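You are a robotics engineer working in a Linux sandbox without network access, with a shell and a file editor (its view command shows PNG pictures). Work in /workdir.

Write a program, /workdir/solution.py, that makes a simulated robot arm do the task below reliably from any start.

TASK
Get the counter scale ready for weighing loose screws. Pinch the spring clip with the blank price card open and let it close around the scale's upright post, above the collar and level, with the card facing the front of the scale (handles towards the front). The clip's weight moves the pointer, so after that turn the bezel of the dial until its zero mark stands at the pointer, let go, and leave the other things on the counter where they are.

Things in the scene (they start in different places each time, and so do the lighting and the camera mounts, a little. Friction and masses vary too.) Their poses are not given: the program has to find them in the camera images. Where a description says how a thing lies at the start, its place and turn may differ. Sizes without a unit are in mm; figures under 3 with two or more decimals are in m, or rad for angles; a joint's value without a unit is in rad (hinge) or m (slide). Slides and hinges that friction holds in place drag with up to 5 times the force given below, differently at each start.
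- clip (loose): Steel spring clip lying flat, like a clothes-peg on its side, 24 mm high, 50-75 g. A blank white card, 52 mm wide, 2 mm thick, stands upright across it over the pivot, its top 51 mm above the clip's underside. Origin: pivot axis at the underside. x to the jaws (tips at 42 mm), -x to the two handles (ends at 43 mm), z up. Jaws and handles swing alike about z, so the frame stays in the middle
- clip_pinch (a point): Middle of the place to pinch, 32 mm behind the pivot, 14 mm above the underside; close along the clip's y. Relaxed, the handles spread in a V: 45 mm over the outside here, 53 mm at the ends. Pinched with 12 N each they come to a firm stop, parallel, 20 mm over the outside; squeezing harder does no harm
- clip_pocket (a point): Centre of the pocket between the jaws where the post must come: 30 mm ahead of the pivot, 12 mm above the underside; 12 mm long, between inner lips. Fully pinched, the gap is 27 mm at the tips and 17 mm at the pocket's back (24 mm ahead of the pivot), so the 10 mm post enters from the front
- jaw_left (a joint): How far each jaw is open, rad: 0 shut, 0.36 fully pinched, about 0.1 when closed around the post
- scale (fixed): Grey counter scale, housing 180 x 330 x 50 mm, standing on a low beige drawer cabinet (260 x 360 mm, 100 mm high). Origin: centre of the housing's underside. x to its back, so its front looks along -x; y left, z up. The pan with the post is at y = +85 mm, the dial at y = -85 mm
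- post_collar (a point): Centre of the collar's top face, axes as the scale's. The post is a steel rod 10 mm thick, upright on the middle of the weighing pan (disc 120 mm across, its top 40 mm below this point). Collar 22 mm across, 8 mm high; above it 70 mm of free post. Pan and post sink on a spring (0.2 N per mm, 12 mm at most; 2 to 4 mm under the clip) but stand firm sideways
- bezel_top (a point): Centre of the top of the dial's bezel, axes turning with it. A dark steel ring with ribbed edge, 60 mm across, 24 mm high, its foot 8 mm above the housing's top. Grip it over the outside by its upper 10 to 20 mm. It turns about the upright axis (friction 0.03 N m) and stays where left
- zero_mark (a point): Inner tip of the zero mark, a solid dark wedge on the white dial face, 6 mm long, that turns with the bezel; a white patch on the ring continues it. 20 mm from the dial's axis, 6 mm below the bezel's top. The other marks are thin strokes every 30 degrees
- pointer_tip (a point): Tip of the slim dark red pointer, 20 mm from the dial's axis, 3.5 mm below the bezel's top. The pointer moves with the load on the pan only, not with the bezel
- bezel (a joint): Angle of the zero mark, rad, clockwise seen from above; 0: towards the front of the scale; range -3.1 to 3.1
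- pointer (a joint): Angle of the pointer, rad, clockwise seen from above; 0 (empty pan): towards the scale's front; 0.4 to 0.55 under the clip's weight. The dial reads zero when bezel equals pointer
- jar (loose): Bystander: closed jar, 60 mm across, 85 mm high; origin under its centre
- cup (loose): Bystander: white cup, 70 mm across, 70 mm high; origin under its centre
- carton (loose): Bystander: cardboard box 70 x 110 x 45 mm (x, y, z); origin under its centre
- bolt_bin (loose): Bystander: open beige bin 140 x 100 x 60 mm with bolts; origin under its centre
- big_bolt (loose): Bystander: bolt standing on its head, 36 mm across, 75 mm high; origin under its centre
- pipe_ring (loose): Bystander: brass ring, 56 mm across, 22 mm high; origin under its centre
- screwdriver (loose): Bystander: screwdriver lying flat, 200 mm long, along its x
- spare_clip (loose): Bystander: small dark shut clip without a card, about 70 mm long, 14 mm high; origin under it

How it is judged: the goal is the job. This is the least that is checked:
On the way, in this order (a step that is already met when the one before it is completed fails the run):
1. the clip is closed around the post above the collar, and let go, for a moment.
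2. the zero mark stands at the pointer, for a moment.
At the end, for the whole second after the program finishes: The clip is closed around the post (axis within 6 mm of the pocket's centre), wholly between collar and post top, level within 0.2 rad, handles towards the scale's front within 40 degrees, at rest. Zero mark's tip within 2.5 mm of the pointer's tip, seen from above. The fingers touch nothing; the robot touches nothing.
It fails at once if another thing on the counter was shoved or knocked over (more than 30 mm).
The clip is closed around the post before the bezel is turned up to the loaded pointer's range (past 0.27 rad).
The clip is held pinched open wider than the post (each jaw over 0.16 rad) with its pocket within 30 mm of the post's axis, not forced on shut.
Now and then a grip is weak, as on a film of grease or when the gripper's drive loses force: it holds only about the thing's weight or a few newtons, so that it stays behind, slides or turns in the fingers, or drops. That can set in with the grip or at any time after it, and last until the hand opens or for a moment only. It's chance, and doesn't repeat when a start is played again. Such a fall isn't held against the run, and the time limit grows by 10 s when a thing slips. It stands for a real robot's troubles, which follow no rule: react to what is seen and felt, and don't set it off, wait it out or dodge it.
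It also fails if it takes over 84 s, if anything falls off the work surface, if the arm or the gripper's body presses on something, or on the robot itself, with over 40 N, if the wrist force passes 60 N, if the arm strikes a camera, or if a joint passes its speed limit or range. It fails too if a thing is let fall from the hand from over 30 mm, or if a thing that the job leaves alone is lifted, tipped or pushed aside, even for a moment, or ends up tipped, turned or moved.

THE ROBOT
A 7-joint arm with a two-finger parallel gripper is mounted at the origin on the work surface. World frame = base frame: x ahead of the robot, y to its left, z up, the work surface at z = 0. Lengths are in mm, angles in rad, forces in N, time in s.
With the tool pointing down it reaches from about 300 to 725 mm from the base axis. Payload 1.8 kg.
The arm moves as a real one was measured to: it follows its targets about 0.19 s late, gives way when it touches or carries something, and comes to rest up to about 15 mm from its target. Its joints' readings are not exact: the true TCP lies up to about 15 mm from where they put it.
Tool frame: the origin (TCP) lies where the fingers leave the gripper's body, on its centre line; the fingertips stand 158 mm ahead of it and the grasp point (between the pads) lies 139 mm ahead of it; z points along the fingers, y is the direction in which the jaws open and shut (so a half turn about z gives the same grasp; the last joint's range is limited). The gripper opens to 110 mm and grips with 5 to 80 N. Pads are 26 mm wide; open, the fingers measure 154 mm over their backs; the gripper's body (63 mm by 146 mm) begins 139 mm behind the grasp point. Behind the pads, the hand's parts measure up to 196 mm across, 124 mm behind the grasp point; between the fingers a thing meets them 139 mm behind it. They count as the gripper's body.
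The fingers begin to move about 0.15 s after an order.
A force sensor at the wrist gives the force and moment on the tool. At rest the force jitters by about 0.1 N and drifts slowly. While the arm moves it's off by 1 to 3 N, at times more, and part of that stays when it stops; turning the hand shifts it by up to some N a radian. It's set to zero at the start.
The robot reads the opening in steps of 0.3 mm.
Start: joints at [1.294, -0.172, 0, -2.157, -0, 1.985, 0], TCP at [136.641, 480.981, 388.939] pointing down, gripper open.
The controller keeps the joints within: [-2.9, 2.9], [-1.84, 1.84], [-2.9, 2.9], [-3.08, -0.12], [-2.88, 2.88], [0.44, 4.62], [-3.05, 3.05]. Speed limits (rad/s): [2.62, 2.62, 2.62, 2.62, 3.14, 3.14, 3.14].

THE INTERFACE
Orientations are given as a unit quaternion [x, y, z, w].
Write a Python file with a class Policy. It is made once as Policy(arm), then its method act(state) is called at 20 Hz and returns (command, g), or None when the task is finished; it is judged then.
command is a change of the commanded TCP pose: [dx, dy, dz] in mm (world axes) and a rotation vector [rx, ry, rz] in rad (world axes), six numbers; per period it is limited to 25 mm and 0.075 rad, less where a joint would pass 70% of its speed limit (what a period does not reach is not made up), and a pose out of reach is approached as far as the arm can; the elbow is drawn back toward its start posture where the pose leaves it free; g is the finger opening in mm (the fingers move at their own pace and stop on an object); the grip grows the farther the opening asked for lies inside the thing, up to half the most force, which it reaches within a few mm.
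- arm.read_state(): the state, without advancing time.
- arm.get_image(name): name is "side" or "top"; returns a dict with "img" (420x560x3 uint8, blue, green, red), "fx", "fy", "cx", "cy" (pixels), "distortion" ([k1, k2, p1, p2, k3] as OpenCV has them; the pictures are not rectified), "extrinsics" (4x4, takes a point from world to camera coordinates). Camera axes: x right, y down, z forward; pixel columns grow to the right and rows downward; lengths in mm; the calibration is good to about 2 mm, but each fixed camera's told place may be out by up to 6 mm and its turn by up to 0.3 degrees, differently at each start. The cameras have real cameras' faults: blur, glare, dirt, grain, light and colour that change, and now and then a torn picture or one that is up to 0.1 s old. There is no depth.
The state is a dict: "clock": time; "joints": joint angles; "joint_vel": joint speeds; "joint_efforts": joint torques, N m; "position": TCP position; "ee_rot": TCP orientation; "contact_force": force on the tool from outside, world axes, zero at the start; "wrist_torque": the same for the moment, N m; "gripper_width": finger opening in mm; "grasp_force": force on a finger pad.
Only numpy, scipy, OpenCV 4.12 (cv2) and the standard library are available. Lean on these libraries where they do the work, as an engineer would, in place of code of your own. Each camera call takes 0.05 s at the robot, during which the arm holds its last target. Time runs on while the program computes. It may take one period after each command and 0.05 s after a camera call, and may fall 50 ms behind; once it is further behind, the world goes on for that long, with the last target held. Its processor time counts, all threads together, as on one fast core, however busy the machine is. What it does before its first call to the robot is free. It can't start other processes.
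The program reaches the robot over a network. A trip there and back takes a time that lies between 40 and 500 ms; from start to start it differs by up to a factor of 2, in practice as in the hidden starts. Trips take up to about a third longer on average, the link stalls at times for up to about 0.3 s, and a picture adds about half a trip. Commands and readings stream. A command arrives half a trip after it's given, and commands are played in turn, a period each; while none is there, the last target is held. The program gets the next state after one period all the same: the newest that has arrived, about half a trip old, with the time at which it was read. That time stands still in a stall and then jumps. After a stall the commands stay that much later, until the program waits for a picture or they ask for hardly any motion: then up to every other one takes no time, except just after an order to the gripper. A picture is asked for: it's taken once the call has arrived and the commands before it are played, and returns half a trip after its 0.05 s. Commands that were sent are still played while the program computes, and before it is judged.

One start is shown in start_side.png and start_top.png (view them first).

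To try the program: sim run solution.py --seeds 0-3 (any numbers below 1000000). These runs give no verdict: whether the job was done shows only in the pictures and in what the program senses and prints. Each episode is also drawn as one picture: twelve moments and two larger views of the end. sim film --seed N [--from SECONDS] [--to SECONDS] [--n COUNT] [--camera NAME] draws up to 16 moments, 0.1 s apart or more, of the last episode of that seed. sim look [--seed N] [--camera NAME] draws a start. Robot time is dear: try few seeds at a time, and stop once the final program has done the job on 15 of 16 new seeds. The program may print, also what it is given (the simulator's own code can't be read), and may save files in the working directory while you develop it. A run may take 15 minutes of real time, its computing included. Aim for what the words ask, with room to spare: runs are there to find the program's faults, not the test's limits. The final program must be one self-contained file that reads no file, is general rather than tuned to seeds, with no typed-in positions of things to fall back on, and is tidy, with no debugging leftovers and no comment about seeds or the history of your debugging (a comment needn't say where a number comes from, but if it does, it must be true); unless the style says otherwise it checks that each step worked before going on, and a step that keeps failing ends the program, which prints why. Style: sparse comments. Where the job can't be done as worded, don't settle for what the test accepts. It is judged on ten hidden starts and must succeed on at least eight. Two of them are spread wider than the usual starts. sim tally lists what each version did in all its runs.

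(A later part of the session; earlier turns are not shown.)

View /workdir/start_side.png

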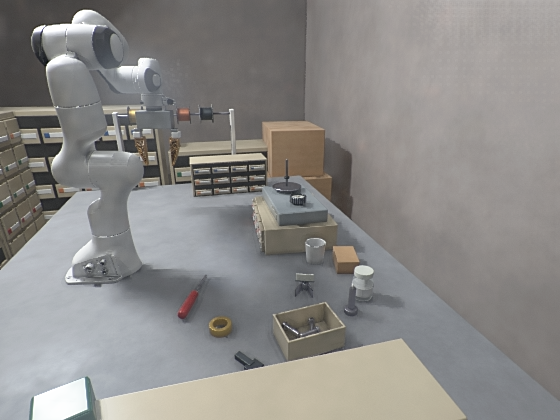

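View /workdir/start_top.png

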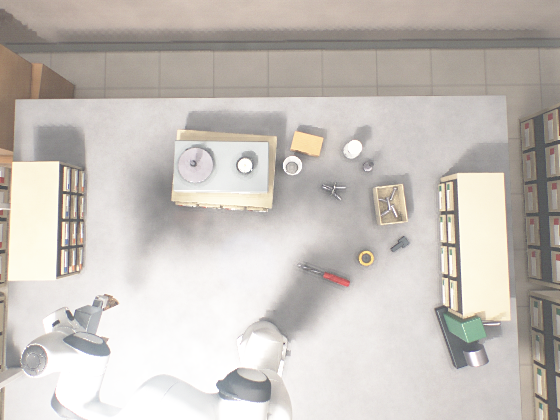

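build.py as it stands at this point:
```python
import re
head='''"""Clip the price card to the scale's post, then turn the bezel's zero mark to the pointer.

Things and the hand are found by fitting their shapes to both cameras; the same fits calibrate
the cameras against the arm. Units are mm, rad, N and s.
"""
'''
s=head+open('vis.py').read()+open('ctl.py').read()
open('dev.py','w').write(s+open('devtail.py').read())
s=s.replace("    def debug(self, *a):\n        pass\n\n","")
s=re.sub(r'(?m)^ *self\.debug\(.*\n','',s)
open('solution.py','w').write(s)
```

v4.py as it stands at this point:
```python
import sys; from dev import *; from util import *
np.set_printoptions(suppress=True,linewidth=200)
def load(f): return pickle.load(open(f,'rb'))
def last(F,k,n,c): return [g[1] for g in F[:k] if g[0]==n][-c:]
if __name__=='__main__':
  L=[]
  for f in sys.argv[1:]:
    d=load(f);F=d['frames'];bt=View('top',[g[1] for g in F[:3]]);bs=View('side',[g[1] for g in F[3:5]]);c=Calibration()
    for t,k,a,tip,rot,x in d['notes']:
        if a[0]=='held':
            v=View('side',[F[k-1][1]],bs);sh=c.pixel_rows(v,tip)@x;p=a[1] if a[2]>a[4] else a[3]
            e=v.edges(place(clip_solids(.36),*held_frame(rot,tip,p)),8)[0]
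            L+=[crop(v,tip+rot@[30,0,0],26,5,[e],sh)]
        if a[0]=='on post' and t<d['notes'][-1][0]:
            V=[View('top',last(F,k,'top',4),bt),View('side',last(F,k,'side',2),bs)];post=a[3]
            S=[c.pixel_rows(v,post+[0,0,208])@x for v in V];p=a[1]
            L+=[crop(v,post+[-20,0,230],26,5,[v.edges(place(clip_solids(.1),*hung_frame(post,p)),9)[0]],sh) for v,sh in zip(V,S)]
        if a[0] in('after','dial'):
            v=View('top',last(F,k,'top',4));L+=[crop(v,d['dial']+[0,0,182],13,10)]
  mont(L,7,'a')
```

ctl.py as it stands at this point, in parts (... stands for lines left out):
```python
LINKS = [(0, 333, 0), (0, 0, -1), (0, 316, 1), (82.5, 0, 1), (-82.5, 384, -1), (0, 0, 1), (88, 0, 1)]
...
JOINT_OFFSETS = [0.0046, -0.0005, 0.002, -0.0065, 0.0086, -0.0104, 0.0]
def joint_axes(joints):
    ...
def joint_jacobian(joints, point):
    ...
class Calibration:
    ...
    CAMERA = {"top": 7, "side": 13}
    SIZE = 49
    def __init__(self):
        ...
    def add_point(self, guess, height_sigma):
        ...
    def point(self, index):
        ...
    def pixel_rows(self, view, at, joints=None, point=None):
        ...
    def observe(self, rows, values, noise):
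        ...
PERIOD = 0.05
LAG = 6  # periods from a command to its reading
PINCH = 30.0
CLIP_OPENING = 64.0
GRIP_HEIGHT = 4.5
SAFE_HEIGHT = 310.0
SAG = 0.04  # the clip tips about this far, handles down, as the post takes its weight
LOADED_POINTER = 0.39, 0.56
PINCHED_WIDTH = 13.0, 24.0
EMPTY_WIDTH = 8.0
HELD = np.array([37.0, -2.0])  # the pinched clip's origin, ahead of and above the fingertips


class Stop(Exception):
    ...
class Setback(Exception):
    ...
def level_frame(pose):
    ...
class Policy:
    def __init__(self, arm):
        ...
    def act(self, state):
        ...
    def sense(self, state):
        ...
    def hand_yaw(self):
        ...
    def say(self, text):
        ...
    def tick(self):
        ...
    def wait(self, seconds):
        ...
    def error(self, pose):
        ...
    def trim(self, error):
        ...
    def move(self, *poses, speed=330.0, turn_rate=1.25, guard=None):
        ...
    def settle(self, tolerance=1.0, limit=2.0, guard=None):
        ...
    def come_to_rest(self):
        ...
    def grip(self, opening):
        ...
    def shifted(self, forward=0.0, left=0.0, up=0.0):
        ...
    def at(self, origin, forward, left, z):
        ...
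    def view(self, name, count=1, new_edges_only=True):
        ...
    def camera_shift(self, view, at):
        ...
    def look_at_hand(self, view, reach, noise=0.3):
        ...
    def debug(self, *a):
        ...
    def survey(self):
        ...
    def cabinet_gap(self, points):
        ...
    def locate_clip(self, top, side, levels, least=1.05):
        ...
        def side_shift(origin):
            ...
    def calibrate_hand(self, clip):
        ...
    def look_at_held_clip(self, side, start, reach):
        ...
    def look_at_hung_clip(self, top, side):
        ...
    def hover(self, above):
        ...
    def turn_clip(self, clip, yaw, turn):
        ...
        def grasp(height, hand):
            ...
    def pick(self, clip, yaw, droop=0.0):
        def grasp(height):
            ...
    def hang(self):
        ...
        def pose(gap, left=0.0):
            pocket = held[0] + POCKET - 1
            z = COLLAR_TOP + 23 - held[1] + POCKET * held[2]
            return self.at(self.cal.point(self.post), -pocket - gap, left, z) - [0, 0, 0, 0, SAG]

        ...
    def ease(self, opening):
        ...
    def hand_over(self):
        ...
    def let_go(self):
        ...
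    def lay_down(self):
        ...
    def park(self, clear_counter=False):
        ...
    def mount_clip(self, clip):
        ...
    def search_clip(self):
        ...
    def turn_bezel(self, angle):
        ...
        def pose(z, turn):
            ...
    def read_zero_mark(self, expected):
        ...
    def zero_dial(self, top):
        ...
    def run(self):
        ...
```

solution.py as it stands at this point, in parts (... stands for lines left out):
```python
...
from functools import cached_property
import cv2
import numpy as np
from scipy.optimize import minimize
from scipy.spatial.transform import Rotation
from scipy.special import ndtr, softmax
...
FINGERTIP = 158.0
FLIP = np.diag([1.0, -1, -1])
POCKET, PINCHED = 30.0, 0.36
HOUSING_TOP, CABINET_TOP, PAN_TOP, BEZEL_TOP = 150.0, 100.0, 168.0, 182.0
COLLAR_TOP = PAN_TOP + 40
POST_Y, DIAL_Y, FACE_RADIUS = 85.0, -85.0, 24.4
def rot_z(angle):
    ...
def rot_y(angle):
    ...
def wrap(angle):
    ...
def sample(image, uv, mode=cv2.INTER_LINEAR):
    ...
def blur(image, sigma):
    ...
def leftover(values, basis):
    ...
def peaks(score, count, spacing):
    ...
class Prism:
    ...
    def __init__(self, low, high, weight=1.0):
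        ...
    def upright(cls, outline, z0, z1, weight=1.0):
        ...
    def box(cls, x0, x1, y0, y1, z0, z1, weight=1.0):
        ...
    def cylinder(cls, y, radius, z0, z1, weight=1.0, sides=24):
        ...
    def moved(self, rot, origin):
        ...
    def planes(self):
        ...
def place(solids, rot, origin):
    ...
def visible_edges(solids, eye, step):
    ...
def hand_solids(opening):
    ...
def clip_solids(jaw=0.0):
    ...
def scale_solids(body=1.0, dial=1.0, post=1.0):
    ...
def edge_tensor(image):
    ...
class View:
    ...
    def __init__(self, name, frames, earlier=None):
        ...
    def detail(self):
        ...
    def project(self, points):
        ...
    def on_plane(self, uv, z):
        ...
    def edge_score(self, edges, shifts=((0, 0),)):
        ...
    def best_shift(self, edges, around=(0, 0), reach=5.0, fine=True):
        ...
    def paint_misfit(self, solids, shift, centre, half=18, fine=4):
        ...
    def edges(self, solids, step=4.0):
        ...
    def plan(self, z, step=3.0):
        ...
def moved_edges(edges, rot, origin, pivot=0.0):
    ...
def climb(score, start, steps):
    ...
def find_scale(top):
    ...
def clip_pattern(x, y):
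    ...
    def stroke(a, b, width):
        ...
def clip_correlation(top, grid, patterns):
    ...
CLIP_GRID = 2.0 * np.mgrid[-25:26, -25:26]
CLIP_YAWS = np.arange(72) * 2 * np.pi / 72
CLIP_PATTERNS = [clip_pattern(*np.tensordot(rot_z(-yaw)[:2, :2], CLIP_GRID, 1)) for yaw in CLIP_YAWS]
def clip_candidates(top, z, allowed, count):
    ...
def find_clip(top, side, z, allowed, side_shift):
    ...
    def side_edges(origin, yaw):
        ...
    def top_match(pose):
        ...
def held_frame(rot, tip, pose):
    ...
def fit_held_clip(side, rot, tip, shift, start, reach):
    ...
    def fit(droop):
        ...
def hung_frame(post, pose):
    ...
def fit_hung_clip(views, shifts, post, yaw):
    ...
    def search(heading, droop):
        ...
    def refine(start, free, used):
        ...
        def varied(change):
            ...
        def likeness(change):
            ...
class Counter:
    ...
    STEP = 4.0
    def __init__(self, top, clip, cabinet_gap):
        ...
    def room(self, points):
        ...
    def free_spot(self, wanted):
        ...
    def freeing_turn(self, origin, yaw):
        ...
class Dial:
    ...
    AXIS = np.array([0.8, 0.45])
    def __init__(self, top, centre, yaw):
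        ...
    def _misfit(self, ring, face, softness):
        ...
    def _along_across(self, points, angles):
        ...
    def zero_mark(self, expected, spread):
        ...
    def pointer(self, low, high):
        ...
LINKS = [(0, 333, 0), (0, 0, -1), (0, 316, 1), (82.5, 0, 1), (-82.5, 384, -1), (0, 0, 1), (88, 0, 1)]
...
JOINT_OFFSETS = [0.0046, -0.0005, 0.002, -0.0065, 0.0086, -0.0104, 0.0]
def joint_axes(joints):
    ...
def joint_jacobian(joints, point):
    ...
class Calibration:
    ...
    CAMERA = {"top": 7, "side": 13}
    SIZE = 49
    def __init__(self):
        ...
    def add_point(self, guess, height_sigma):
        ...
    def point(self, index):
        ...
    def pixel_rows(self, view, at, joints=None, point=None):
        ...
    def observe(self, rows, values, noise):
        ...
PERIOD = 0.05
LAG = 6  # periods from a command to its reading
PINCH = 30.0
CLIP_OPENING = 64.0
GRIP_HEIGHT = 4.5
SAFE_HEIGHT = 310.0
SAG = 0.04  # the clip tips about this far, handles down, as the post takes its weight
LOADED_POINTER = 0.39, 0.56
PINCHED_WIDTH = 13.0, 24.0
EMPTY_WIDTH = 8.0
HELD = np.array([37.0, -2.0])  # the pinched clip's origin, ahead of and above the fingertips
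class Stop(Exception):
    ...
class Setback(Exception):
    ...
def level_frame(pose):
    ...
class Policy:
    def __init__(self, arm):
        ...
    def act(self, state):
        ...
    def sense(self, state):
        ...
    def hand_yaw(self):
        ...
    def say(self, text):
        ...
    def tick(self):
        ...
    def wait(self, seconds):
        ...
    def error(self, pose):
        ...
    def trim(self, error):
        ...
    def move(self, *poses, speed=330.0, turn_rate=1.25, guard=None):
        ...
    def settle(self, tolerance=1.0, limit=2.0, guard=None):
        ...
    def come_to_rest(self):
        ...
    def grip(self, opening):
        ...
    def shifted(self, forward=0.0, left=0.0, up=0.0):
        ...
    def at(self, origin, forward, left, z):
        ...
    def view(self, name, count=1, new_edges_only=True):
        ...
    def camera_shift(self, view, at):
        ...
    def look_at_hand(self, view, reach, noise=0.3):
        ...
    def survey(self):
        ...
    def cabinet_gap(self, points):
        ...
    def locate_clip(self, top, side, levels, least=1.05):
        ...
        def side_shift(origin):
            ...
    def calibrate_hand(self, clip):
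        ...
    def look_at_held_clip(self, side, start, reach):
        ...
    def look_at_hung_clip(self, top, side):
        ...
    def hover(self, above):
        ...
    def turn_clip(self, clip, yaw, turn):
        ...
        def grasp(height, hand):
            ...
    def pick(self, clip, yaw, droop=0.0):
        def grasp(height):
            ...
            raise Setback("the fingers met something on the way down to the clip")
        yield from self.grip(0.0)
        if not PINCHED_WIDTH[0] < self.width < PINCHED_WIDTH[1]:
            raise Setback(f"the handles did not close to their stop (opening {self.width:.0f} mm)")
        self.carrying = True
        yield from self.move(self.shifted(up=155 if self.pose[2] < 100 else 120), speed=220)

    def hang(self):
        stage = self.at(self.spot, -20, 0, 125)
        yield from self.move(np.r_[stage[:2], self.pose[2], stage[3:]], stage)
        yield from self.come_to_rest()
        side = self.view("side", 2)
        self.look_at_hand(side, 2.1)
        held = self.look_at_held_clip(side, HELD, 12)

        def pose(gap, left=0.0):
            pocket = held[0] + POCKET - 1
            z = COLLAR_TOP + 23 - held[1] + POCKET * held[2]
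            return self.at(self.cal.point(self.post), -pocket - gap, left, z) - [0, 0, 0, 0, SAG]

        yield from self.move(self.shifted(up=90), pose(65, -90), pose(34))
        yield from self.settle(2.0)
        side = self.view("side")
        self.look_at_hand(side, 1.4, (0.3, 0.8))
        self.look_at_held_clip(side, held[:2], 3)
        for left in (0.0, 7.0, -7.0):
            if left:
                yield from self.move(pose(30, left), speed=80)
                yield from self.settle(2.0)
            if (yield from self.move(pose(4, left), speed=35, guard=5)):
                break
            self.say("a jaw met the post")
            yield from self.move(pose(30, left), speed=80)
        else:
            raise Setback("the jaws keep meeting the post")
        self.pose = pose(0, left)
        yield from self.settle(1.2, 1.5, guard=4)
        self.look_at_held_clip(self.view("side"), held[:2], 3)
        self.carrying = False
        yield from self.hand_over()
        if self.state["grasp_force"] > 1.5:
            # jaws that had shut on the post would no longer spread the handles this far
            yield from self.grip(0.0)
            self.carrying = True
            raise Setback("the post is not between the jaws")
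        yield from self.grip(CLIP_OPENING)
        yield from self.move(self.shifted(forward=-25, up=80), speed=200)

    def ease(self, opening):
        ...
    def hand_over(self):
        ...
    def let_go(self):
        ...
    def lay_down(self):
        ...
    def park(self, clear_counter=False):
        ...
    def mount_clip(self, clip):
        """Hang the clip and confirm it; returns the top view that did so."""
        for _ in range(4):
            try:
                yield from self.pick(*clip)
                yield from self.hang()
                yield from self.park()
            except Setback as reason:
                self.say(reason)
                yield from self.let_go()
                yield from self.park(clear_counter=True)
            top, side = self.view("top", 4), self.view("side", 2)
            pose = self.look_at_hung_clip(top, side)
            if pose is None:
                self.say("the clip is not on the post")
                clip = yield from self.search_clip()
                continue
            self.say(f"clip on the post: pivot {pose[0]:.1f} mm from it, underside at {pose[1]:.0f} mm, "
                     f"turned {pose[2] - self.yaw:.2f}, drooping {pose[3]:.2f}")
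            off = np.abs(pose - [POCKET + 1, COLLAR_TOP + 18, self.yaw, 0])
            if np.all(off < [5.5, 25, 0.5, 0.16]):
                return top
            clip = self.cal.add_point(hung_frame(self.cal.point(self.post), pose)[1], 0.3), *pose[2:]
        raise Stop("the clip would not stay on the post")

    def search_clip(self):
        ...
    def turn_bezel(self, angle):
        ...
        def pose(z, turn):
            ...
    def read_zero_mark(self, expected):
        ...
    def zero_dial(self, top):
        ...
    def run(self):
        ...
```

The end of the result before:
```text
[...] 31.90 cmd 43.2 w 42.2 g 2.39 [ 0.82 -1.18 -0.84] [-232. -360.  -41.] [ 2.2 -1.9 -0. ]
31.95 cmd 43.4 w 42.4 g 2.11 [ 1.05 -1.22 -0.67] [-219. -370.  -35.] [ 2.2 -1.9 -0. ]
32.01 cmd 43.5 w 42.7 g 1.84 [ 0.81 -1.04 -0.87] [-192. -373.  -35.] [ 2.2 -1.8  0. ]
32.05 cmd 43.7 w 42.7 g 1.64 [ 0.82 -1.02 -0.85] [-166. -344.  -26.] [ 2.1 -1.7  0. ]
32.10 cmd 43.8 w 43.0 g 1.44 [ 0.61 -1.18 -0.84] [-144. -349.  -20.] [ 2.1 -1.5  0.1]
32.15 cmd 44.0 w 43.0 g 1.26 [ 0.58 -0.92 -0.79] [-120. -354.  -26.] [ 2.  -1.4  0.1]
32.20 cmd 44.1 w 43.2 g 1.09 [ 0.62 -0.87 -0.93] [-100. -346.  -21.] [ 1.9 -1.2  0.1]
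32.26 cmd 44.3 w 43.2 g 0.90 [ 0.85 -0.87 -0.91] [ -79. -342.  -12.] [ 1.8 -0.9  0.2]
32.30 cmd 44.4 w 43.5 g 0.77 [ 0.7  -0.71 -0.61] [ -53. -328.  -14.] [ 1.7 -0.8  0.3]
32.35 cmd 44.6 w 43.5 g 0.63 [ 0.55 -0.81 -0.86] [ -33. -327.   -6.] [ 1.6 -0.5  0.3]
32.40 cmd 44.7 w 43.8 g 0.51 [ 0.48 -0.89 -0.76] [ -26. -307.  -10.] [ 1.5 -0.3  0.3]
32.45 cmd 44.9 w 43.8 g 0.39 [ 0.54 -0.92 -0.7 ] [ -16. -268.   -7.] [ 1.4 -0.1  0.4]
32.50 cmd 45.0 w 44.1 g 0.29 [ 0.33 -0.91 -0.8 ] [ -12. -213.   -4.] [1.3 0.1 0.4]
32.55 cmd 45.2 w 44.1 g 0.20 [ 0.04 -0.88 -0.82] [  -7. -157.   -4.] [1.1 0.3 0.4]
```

```bash
cd /workdir && python3 - <<'E'
c=open('ctl.py').read()
c=c.replace("pocket = held[0] + POCKET - 1\n","pocket = held[0] + POCKET - RETREAT\n")
c=c.replace("LOADED_POINTER =","RETREAT = 4.0  # the clip backs off this far as its handles spread against the pads\nLOADED_POINTER =")
open('ctl.py','w').write(c)
E
python3 build.py; cat > exp4.py <<'E'

Rec0=Policy
class Policy(Rec0):
    def zero_dial(s,top):
        s.look_at_hung_clip(s.view('top',3),s.view('side',5))
        raise Stop('exp'); yield
E
cat dev.py exp4.py > e4.py; sim run e4.py --seeds 202,4,204,3 | grep -E "^seed.*ran|post|eased|runs| in "; python3 - <<'E'
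from v4 import *
import glob,os
for f in sorted(glob.glob('runs/*.pkl'),key=os.path.getmtime)[-4:]:
    d=load(f);t1=[n[0] for n in d['notes'] if n[2][0]=='in'][-1];L=[l for l in d['log'] if t1<=l[0]['clock']<t1+4];T0=np.array(L[0][0]['wrist_torque']);print(f)
    for w in (25,30,35,38,39,40,41,42,43,44,50):
        st=next((l[0] for l in L if l[0]['gripper_width']>=w),L[-1][0]);print('  %d g%.1f'%(w,st['grasp_force']),((np.array(st['wrist_torque'])-T0)[:2]*1000).round().astype(int),end='')
    print()
E
```

```text
seed 202: ran (38.72 s, 3.08 s of it while the program computed)
     28.1 in [0.85, -0.63, 0.16, 0.0, -0.0, -0.0] [0.6, 0.14, -0.84]
     31.2 eased 43.52 0.094
     31.8 released [0.37, -0.5, -1.31, 0.0, -0.0, -0.0] [0.49, -0.19, -0.23]
     34.7 on post [31.62, 218.15, 0.06, -0.13] 1.0 [647.07, 275.93, -0.09]
     34.7 s  clip on the post: pivot 31.6 mm from it, underside at 218 mm, turned -0.03, drooping -0.13
     36.7 on post [31.8, 217.72, 0.07, -0.12] 1.0 [647.07, 275.93, -0.09]
    runs/r229069_27737.pkl [ 0.0042 -0.0004  0.0017 -0.0059  0.0084 -0.0103  0.    ]
seed 4: ran (38.16 s, 3.06 s of it while the program computed)
     26.8 in [-0.3, -0.89, 0.21, 0.0, -0.0, -0.0] [0.22, 1.67, -0.54]
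     30.3 eased 44.336 0.11
     30.9 released [-1.34, -0.75, -0.35, -0.0, 0.0, 0.0] [0.26, 1.89, -0.36]
     33.8 on post [35.47, 221.9, -0.19, 0.06] 1.0 [541.65, 366.07, 0.2]
     33.8 s  clip on the post: pivot 35.5 mm from it, underside at 222 mm, turned -0.02, drooping 0.06
     36.1 on post [36.27, 220.38, -0.19, 0.09] 1.0 [541.65, 366.07, 0.2]
    runs/r229070_27739.pkl [ 0.0042  0.0005  0.0019 -0.0071  0.0085 -0.0103  0.    ]
seed 204: ran (38.47 s, 2.75 s of it while the program computed)
     27.5 in [-0.05, -0.26, -0.01, -0.0, -0.0, -0.0] [0.01, 0.13, -0.58]
     30.9 eased 44.064 0.136
     31.5 released [-1.0, -0.36, -1.1, -0.0, 0.0, 0.0] [0.03, 0.0, -0.1]
     34.3 on post [33.38, 220.27, -0.1, -0.06] 1.0 [571.1, 380.81, 0.34]
     34.3 s  clip on the post: pivot 33.4 mm from it, underside at 220 mm, turned 0.02, drooping -0.06
     36.4 on post [33.39, 220.23, -0.11, -0.05] 1.0 [571.1, 380.81, 0.34]
    runs/r229070_27736.pkl [ 0.004  -0.0004  0.0016 -0.006   0.0089 -0.0107  0.    ]
seed 3: ran (39.98 s, 3.04 s of it while the program computed)
     29.1 in [0.12, -1.09, 0.01, -0.0, -0.0, -0.0] [0.35, -0.43, -0.66]
     32.5 eased 44.064 0.147
     33.0 released [-0.11, -1.22, -0.84, 0.0, -0.0, -0.0] [-0.04, -0.69, -0.32]
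     35.8 on post [30.34, 217.57, -0.07, -0.02] 1.0 [555.5, 352.58, 0.13]
     35.8 s  clip on the post: pivot 30.3 mm from it, underside at 218 mm, turned -0.04, drooping -0.02
     38.0 on post [30.66, 217.64, -0.07, -0.02] 1.0 [555.5, 352.58, 0.13]
    runs/r229072_27740.pkl [ 0.0045  0.0005  0.0018 -0.0068  0.0087 -0.0109  0.    ]
runs/r229069_27737.pkl
  25 g7.2 [-87   6]  30 g6.0 [-128   -1]  35 g5.0 [-137  194]  38 g4.7 [-146  162]  39 g4.6 [-147  165]  40 g4.2 [-161  158]  41 g2.8 [-139  143]  42 g1.1 [-114  127]  43 g0.2 [-6 36]  44 g0.0 [ 21 -24]  50 g0.0 [ 25 -27]
runs/r229070_27739.pkl
  25 g7.6 [ 0 10]  30 g6.3 [ 5 -7]  35 g5.1 [ 16 -18]  38 g4.5 [ 144 -201]  39 g4.4 [ 160 -208]  40 g3.8 [ 179 -253]  41 g3.6 [ 186 -329]  42 g2.5 [ 158 -343]  43 g0.9 [  35 -183]  44 g0.3 [-19 -60]  50 g0.0 [ -3 -11]
runs/r229070_27736.pkl
  25 g7.4 [-1  3]  30 g6.2 [-2 -1]  35 g5.1 [1 8]  38 g4.8 [-28  16]  39 g4.6 [-35  11]  40 g4.4 [-61  14]  41 g4.2 [-82  11]  42 g2.3 [-76 -14]  43 g0.9 [-50 -17]  44 g0.2 [-29 -14]  50 g0.0 [-5  5]
runs/r229072_27740.pkl
  25 g7.4 [-68  30]  30 g5.7 [-211   29]  35 g5.0 [-269   26]  38 g4.6 [-276   34]  39 g4.3 [-300    6]  40 g4.1 [-327   11]  41 g3.9 [-331   16]  42 g2.0 [-267   -5]  43 g0.8 [-110    8]  44 g0.1 [-14   2]  50 g0.0 [4 2]
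```

```bash
cd /workdir && cat > t32.py <<'E'
from v4 import *
L=[]
for f in sys.argv[1:]:
    d=load(f);F=d['frames'];c=Calibration()
    t,k,a,tip,rot,x=[n for n in d['notes'] if n[2][0]=='on post'][-1];post=a[3];n=0
    while F[k-1-n][0]=='side':n+=1
    v=View('side',last(F,k,'side',n));sh=c.pixel_rows(v,post+[0,0,208])@x
    rod=Prism.cylinder(0,5,PAN_TOP,COLLAR_TOP+67,1,12).moved(np.eye(3),post)
    for e in ([],[v.edges(place(clip_solids(.1),*hung_frame(post,a[1]))+[rod],5)[0]]): L.append(crop(v,post+[-25,0,232],16,12,e,sh))
mont(L,4,'a')
E
python3 t32.py runs/r229069_27737.pkl runs/r229070_27739.pkl runs/r229070_27736.pkl runs/r229072_27740.pkl
```

View /workdir/pics/a.png

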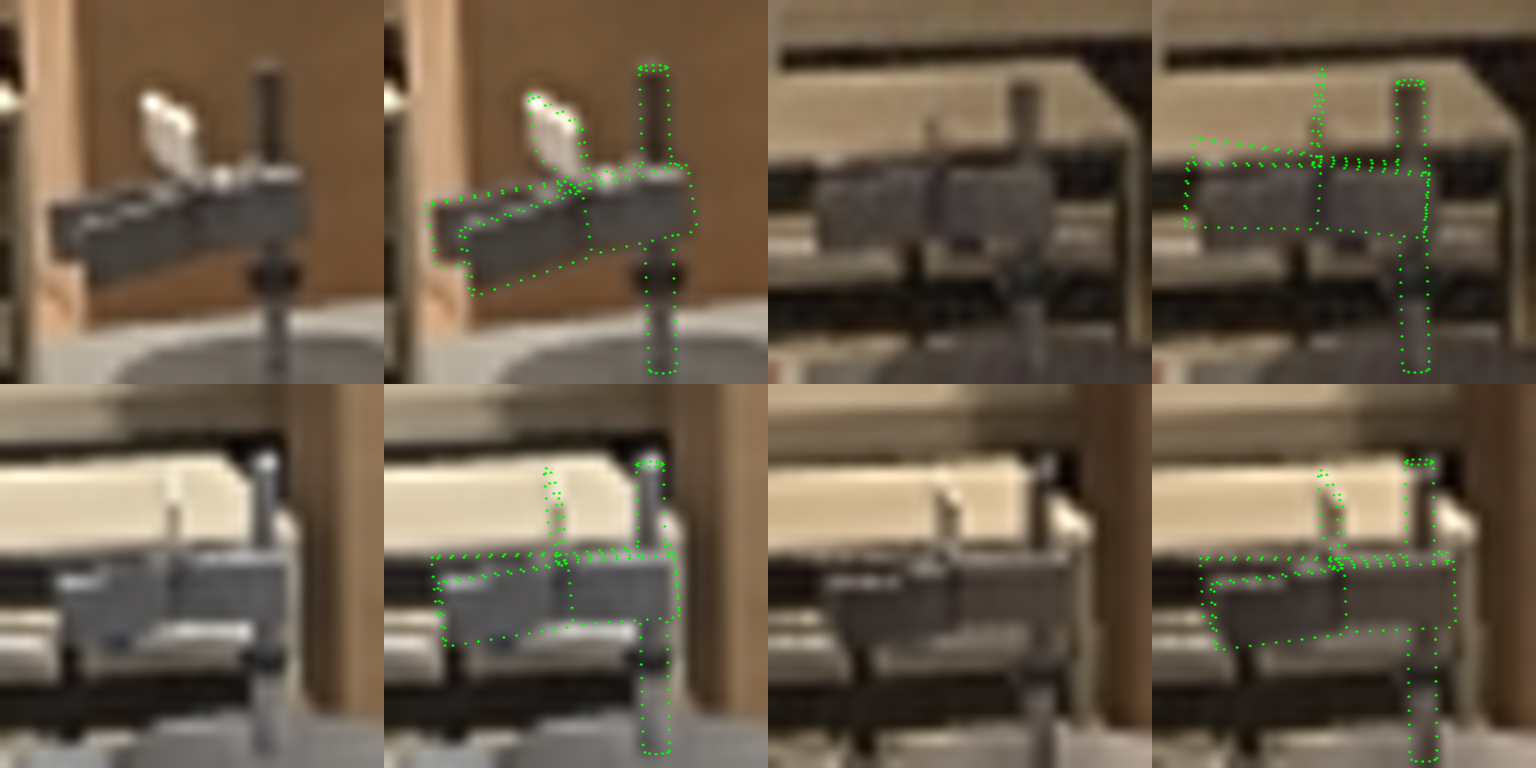

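```bash
cd /workdir && python3 - <<'E'
c=open('ctl.py').read()
c=c.replace('''            raise Setback("the post is not between the jaws")
''','''            raise Setback("the post is not between the jaws")
        # on a lip instead of in the pocket, the post would have stopped the jaws sooner
        seated = self.width > 42.2
''').replace('''        yield from self.move(self.shifted(forward=-25, up=80), speed=200)
''','''        yield from self.move(self.shifted(forward=-25, up=80), speed=200)
        return seated
''').replace('''    def hang(self):
''','''    def hang(self):
        """Close the clip round the post; returns whether the post was felt to sit in its pocket."""
''').replace('''                yield from self.hang()
''','''                seated = yield from self.hang()
''').replace('''                self.say(reason)
''','''                self.say(reason)
                seated = False
''').replace("[5.5, 25, 0.5, 0.16]","[8 if seated else 4.5, 25, 0.5, 0.165]")
open('ctl.py','w').write(c)
E
python3 build.py; awk 'length>120' solution.py; grep -n "debug\|seed" solution.py; python3 -m pyflakes solution.py 2>/dev/null; sim run solution.py --seeds 300-307
```

```text
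seed 300: ran (63.18 s, 2.67 s of it while the program computed)
  peaks (forces smoothed over 0.04 s; joint_speed as a share of its limit): {'wrist_N': 6.3, 'joint_speed': 0.65}
  printed:
      0.9 s  scale at [672.  99.], yaw -0.05
      0.9 s  clip at [ 606. -200.    0.], yaw -2.82
      7.9 s  no room at the handles: turning the clip by -1.0
     47.5 s  clip on the post: pivot 32.0 mm from it, underside at 216 mm, turned 0.02, drooping -0.03
     47.5 s  pointer at 0.495, zero mark at -0.042
     60.9 s  zero mark expected at 0.487, seen at 0.469
     61.3 s  done
seed 301: ran (46.29 s, 2.82 s of it while the program computed)
  peaks (forces smoothed over 0.04 s; joint_speed as a share of its limit): {'wrist_N': 5.61, 'joint_speed': 0.49}
  printed:
      0.8 s  scale at [653. 126.], yaw 0.07
      0.8 s  clip at [ 475. -212.    0.], yaw 0.43
     32.9 s  clip on the post: pivot 30.6 mm from it, underside at 218 mm, turned 0.01, drooping -0.06
     32.9 s  pointer at 0.429, zero mark at 0.009
     44.0 s  zero mark expected at 0.423, seen at 0.430
     44.4 s  done
seed 302: ran (53.16 s, 2.79 s of it while the program computed)
  peaks (forces smoothed over 0.04 s; joint_speed as a share of its limit): {'wrist_N': 3.35, 'joint_speed': 0.51}
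  printed:
      1.2 s  scale at [607. 248.], yaw 0.04
      1.2 s  clip at [ 659. -271.    0.], yaw -1.77
     37.0 s  clip on the post: pivot 33.0 mm from it, underside at 217 mm, turned -0.01, drooping -0.02
     37.0 s  pointer at 0.460, zero mark at -0.677
     50.8 s  zero mark expected at 0.453, seen at 0.440
     51.3 s  done
seed 303: ran (45.25 s, 2.97 s of it while the program computed)
  peaks (forces smoothed over 0.04 s; joint_speed as a share of its limit): {'wrist_N': 2.99, 'joint_speed': 0.33}
  printed:
      0.7 s  scale at [597. 240.], yaw -0.04
      0.7 s  clip at [ 497. -256.    0.], yaw -1.00
     31.4 s  clip on the post: pivot 31.1 mm from it, underside at 221 mm, turned -0.02, drooping -0.08
     31.4 s  pointer at 0.457, zero mark at -0.026
     43.0 s  zero mark expected at 0.449, seen at 0.462
     43.4 s  done
seed 304: ran (53.08 s, 2.73 s of it while the program computed)
  peaks (forces smoothed over 0.04 s; joint_speed as a share of its limit): {'wrist_N': 3.87, 'joint_speed': 0.56}
  printed:
      0.9 s  scale at [603. 173.], yaw -0.03
      0.9 s  clip at [ 569. -283.    0.], yaw -2.81
     36.9 s  clip on the post: pivot 31.1 mm from it, underside at 214 mm, turned -0.02, drooping -0.08
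     36.9 s  pointer at 0.518, zero mark at -0.629
     50.7 s  zero mark expected at 0.510, seen at 0.514
     51.2 s  done
seed 305: ran (51.83 s, 2.93 s of it while the program computed)
  peaks (forces smoothed over 0.04 s; joint_speed as a share of its limit): {'wrist_N': 5.01, 'joint_speed': 0.55}
  printed:
      0.8 s  scale at [456. 234.], yaw 0.01
      0.8 s  clip at [ 387. -323.    0.], yaw 1.29
     36.7 s  clip on the post: pivot 30.3 mm from it, underside at 220 mm, turned -0.03, drooping -0.07
     36.7 s  pointer at 0.408, zero mark at -0.698
     49.5 s  zero mark expected at 0.400, seen at 0.359
     49.9 s  done
seed 306: ran (52.31 s, 2.89 s of it while the program computed)
  peaks (forces smoothed over 0.04 s; joint_speed as a share of its limit): {'wrist_N': 5.89, 'joint_speed': 0.47}
  printed:
      1.2 s  scale at [627. 206.], yaw 0.05
      1.2 s  clip at [ 549. -176.    0.], yaw -2.11
     36.9 s  clip on the post: pivot 31.2 mm from it, underside at 211 mm, turned -0.02, drooping -0.05
     36.9 s  pointer at 0.499, zero mark at -0.542
     49.9 s  zero mark expected at 0.491, seen at 0.499
     50.4 s  done
seed 307: ran (60.44 s, 2.87 s of it while the program computed)
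  peaks (forces smoothed over 0.04 s; joint_speed as a share of its limit): {'wrist_N': 3.44, 'joint_speed': 0.64}
  printed:
      0.7 s  scale at [553. 236.], yaw 0.01
      0.7 s  clip at [ 579. -304.    0.], yaw -0.40
      8.1 s  no room at the handles: turning the clip by -0.4
     45.9 s  clip on the post: pivot 30.5 mm from it, underside at 218 mm, turned 0.02, drooping -0.09
     45.9 s  pointer at 0.476, zero mark at -0.309
     58.2 s  zero mark expected at 0.473, seen at 0.461
     58.6 s  done
seed 300 drawn, picture: /workdir/pics/film_108_300.png
seed 301 drawn, picture: /workdir/pics/film_108_301.png
seed 302 drawn, picture: /workdir/pics/film_108_302.png
seed 303 drawn, picture: /workdir/pics/film_108_303.png
seed 304 drawn, picture: /workdir/pics/film_108_304.png
seed 305 drawn, picture: /workdir/pics/film_108_305.png
seed 306 drawn, picture: /workdir/pics/film_108_306.png
seed 307 drawn, picture: /workdir/pics/film_108_307.png
8 run
```

View /workdir/pics/film_108_300.png

```bash
cd /workdir && sim run solution.py --seeds 308-315; sim tally | tail -3
```

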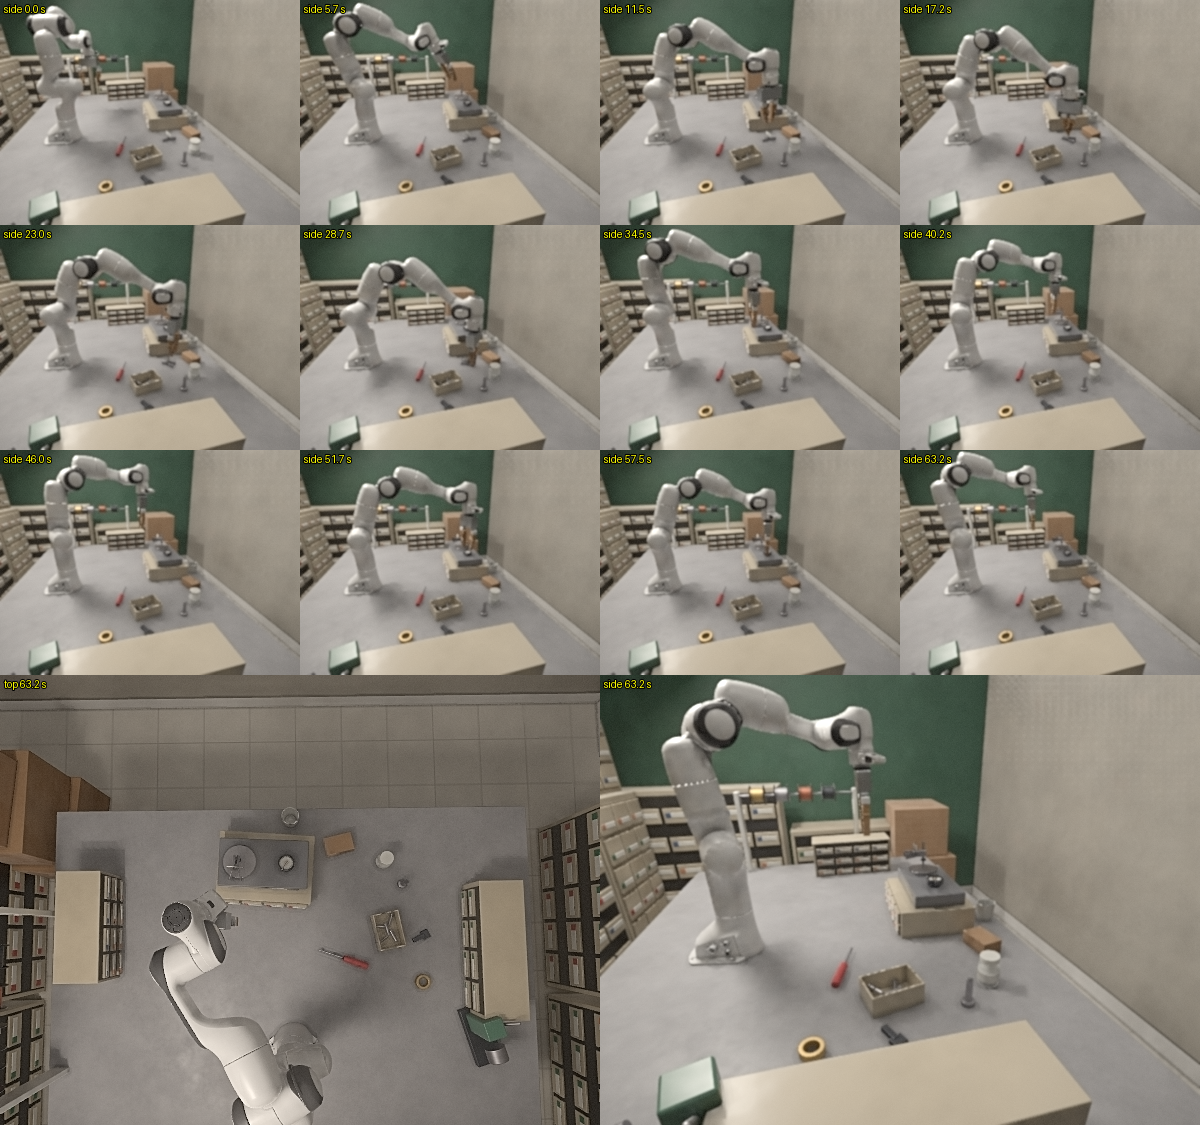

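```text
seed 308: ran (47.72 s, 2.81 s of it while the program computed)
  peaks (forces smoothed over 0.04 s; joint_speed as a share of its limit): {'wrist_N': 3.52, 'joint_speed': 0.55}
  printed:
      0.9 s  scale at [512. 160.], yaw 0.03
      0.9 s  clip at [ 481. -167.    0.], yaw 1.25
     33.4 s  clip on the post: pivot 31.3 mm from it, underside at 213 mm, turned -0.03, drooping -0.04
     33.4 s  pointer at 0.434, zero mark at -0.031
     45.4 s  zero mark expected at 0.426, seen at 0.443
     45.8 s  done
seed 309: ran (51.3 s, 3.35 s of it while the program computed)
  peaks (forces smoothed over 0.04 s; joint_speed as a share of its limit): {'wrist_N': 5.3, 'joint_speed': 0.47}
  printed:
      0.7 s  scale at [618. 174.], yaw 0.01
      0.7 s  clip at [ 481. -403.    0.], yaw -2.17
     36.4 s  clip on the post: pivot 32.0 mm from it, underside at 218 mm, turned -0.02, drooping -0.01
     36.4 s  pointer at 0.507, zero mark at -0.021
     49.1 s  zero mark expected at 0.499, seen at 0.495
     49.5 s  done
seed 310: ran (62.97 s, 3.57 s of it while the program computed)
  peaks (forces smoothed over 0.04 s; joint_speed as a share of its limit): {'wrist_N': 4.71, 'joint_speed': 0.64}
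  printed:
      1.0 s  scale at [562. 207.], yaw 0.07
      1.0 s  clip at [ 543. -401.    0.], yaw 2.37
      9.7 s  no room at the handles: turning the clip by -0.8
     46.2 s  clip on the post: pivot 32.1 mm from it, underside at 219 mm, turned 0.02, drooping -0.06
     46.2 s  pointer at 0.415, zero mark at -0.389
     60.2 s  zero mark expected at 0.407, seen at 0.410
     61.0 s  done
seed 311: ran (52.27 s, 3.2 s of it while the program computed)
  peaks (forces smoothed over 0.04 s; joint_speed as a share of its limit): {'wrist_N': 4.5, 'joint_speed': 0.55}
  printed:
      1.0 s  scale at [493. 261.], yaw 0.01
      1.0 s  clip at [ 558. -311.    0.], yaw -2.77
     37.0 s  clip on the post: pivot 29.5 mm from it, underside at 218 mm, turned 0.01, drooping -0.10
     37.0 s  pointer at 0.540, zero mark at -0.689
     50.0 s  zero mark expected at 0.533, seen at 0.526
     50.5 s  done
seed 312: ran (49.97 s, 3.46 s of it while the program computed)
  peaks (forces smoothed over 0.04 s; joint_speed as a share of its limit): {'wrist_N': 3.87, 'joint_speed': 0.57}
  printed:
      0.8 s  scale at [461. 173.], yaw -0.13
      0.8 s  clip at [ 555. -264.    0.], yaw 0.46
     35.1 s  clip on the post: pivot 32.9 mm from it, underside at 224 mm, turned 0.01, drooping -0.08
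     35.1 s  pointer at 0.432, zero mark at -0.482
     47.6 s  zero mark expected at 0.426, seen at 0.409
     48.1 s  done
seed 313: ran (49.65 s, 3.21 s of it while the program computed)
  peaks (forces smoothed over 0.04 s; joint_speed as a share of its limit): {'wrist_N': 4.01, 'joint_speed': 0.49}
  printed:
      1.0 s  scale at [471. 279.], yaw -0.00
      1.0 s  clip at [ 479. -242.    0.], yaw 0.19
     34.2 s  clip on the post: pivot 31.8 mm from it, underside at 222 mm, turned -0.01, drooping -0.06
     34.2 s  pointer at 0.452, zero mark at -0.383
     47.2 s  zero mark expected at 0.445, seen at 0.432
     47.7 s  done
seed 314: ran (59.18 s, 2.77 s of it while the program computed)
  peaks (forces smoothed over 0.04 s; joint_speed as a share of its limit): {'wrist_N': 4.72, 'joint_speed': 0.55}
  printed:
      0.7 s  scale at [639.  58.], yaw -0.03
      0.7 s  clip at [ 544. -249.    0.], yaw 2.09
      7.7 s  no room at the handles: turning the clip by -0.6
     44.8 s  clip on the post: pivot 31.5 mm from it, underside at 215 mm, turned -0.02, drooping -0.06
     44.8 s  pointer at 0.490, zero mark at -0.173
     57.0 s  zero mark expected at 0.482, seen at 0.469
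     57.3 s  done
seed 315: ran (52.53 s, 3.31 s of it while the program computed)
  peaks (forces smoothed over 0.04 s; joint_speed as a share of its limit): {'wrist_N': 6.12, 'joint_speed': 0.46}
  printed:
      1.1 s  scale at [696.  97.], yaw 0.09
      1.1 s  clip at [ 389. -284.    0.], yaw -2.85
     37.0 s  clip on the post: pivot 32.3 mm from it, underside at 217 mm, turned -0.02, drooping -0.13
     37.0 s  pointer at 0.507, zero mark at -0.115
     50.2 s  zero mark expected at 0.500, seen at 0.497
     50.8 s  done
seed 308 drawn, picture: /workdir/pics/film_116_308.png
seed 309 drawn, picture: /workdir/pics/film_116_309.png
seed 310 drawn, picture: /workdir/pics/film_116_310.png
seed 311 drawn, picture: /workdir/pics/film_116_311.png
seed 312 drawn, picture: /workdir/pics/film_116_312.png
seed 313 drawn, picture: /workdir/pics/film_116_313.png
seed 314 drawn, picture: /workdir/pics/film_116_314.png
seed 315 drawn, picture: /workdir/pics/film_116_315.png
8 run
version 30, dev.py: 2 runs, on seeds 3-4; peak wrist force 7 N, highest fall 1 mm, largest shift of a thing to be left alone 0 mm
version 31, e4.py: 4 runs, on seeds 3-4,202,204; peak wrist force 4 N, highest fall 0 mm, largest shift of a thing to be left alone 0 mm
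version 32, solution.py as it stands: 16 runs, on seeds 300-315; peak wrist force 6 N, highest fall 1 mm, largest shift of a thing to be left alone 4 mm
```

```bash
cd /workdir && sim tally --help 2>&1 | head; sim tally | tail -11 | cut -c1-200; for s in 300 307 310 314; do sim film --seed $s --from 0 --to 70 --n 2 --camera top; done
```

```text
usage: sim tally [-h] [program]

positional arguments:
  program

options:
  -h, --help  show this help message and exit
version 22, solution.py: 8 runs, on seeds 200-207; peak wrist force 12 N, highest fall 1 mm, largest shift of a thing to be left alone 0 mm
version 23, dev.py: 1 runs, on seeds 207; peak wrist force 3 N, highest fall 0 mm, largest shift of a thing to be left alone 0 mm
version 24, dev.py: 2 runs, on seeds 202,206; peak wrist force 8 N, highest fall 1 mm, largest shift of a thing to be left alone 0 mm
version 25, e1.py: 2 runs, on seeds 202,204; peak wrist force 4 N, highest fall 1 mm, largest shift of a thing to be left alone 0 mm
version 26, e_a.py: 1 runs, on seeds 202; peak wrist force 4 N, highest fall 0 mm, largest shift of a thing to be left alone 0 mm
version 27, e_b.py: 1 runs, on seeds 202; peak wrist force 4 N, highest fall 0 mm, largest shift of a thing to be left alone 0 mm
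version 28, dev.py: 3 runs, on seeds 202,206-207; peak wrist force 10 N, highest fall 0 mm, largest shift of a thing to be left alone 0 mm
version 29, e3.py: 1 runs, on seeds 202; peak wrist force 6 N, highest fall 0 mm, largest shift of a thing to be left alone 0 mm
version 30, dev.py: 2 runs, on seeds 3-4; peak wrist force 7 N, highest fall 1 mm, largest shift of a thing to be left alone 0 mm
version 31, e4.py: 4 runs, on seeds 3-4,202,204; peak wrist force 4 N, highest fall 0 mm, largest shift of a thing to be left alone 0 mm
version 32, solution.py as it stands: 16 runs, on seeds 300-315; peak wrist force 6 N, highest fall 1 mm, largest shift of a thing to be left alone 4 mm
picture: /workdir/pics/part_4_300.png
picture: /workdir/pics/part_5_307.png
picture: /workdir/pics/part_6_310.png
picture: /workdir/pics/part_7_314.png
```

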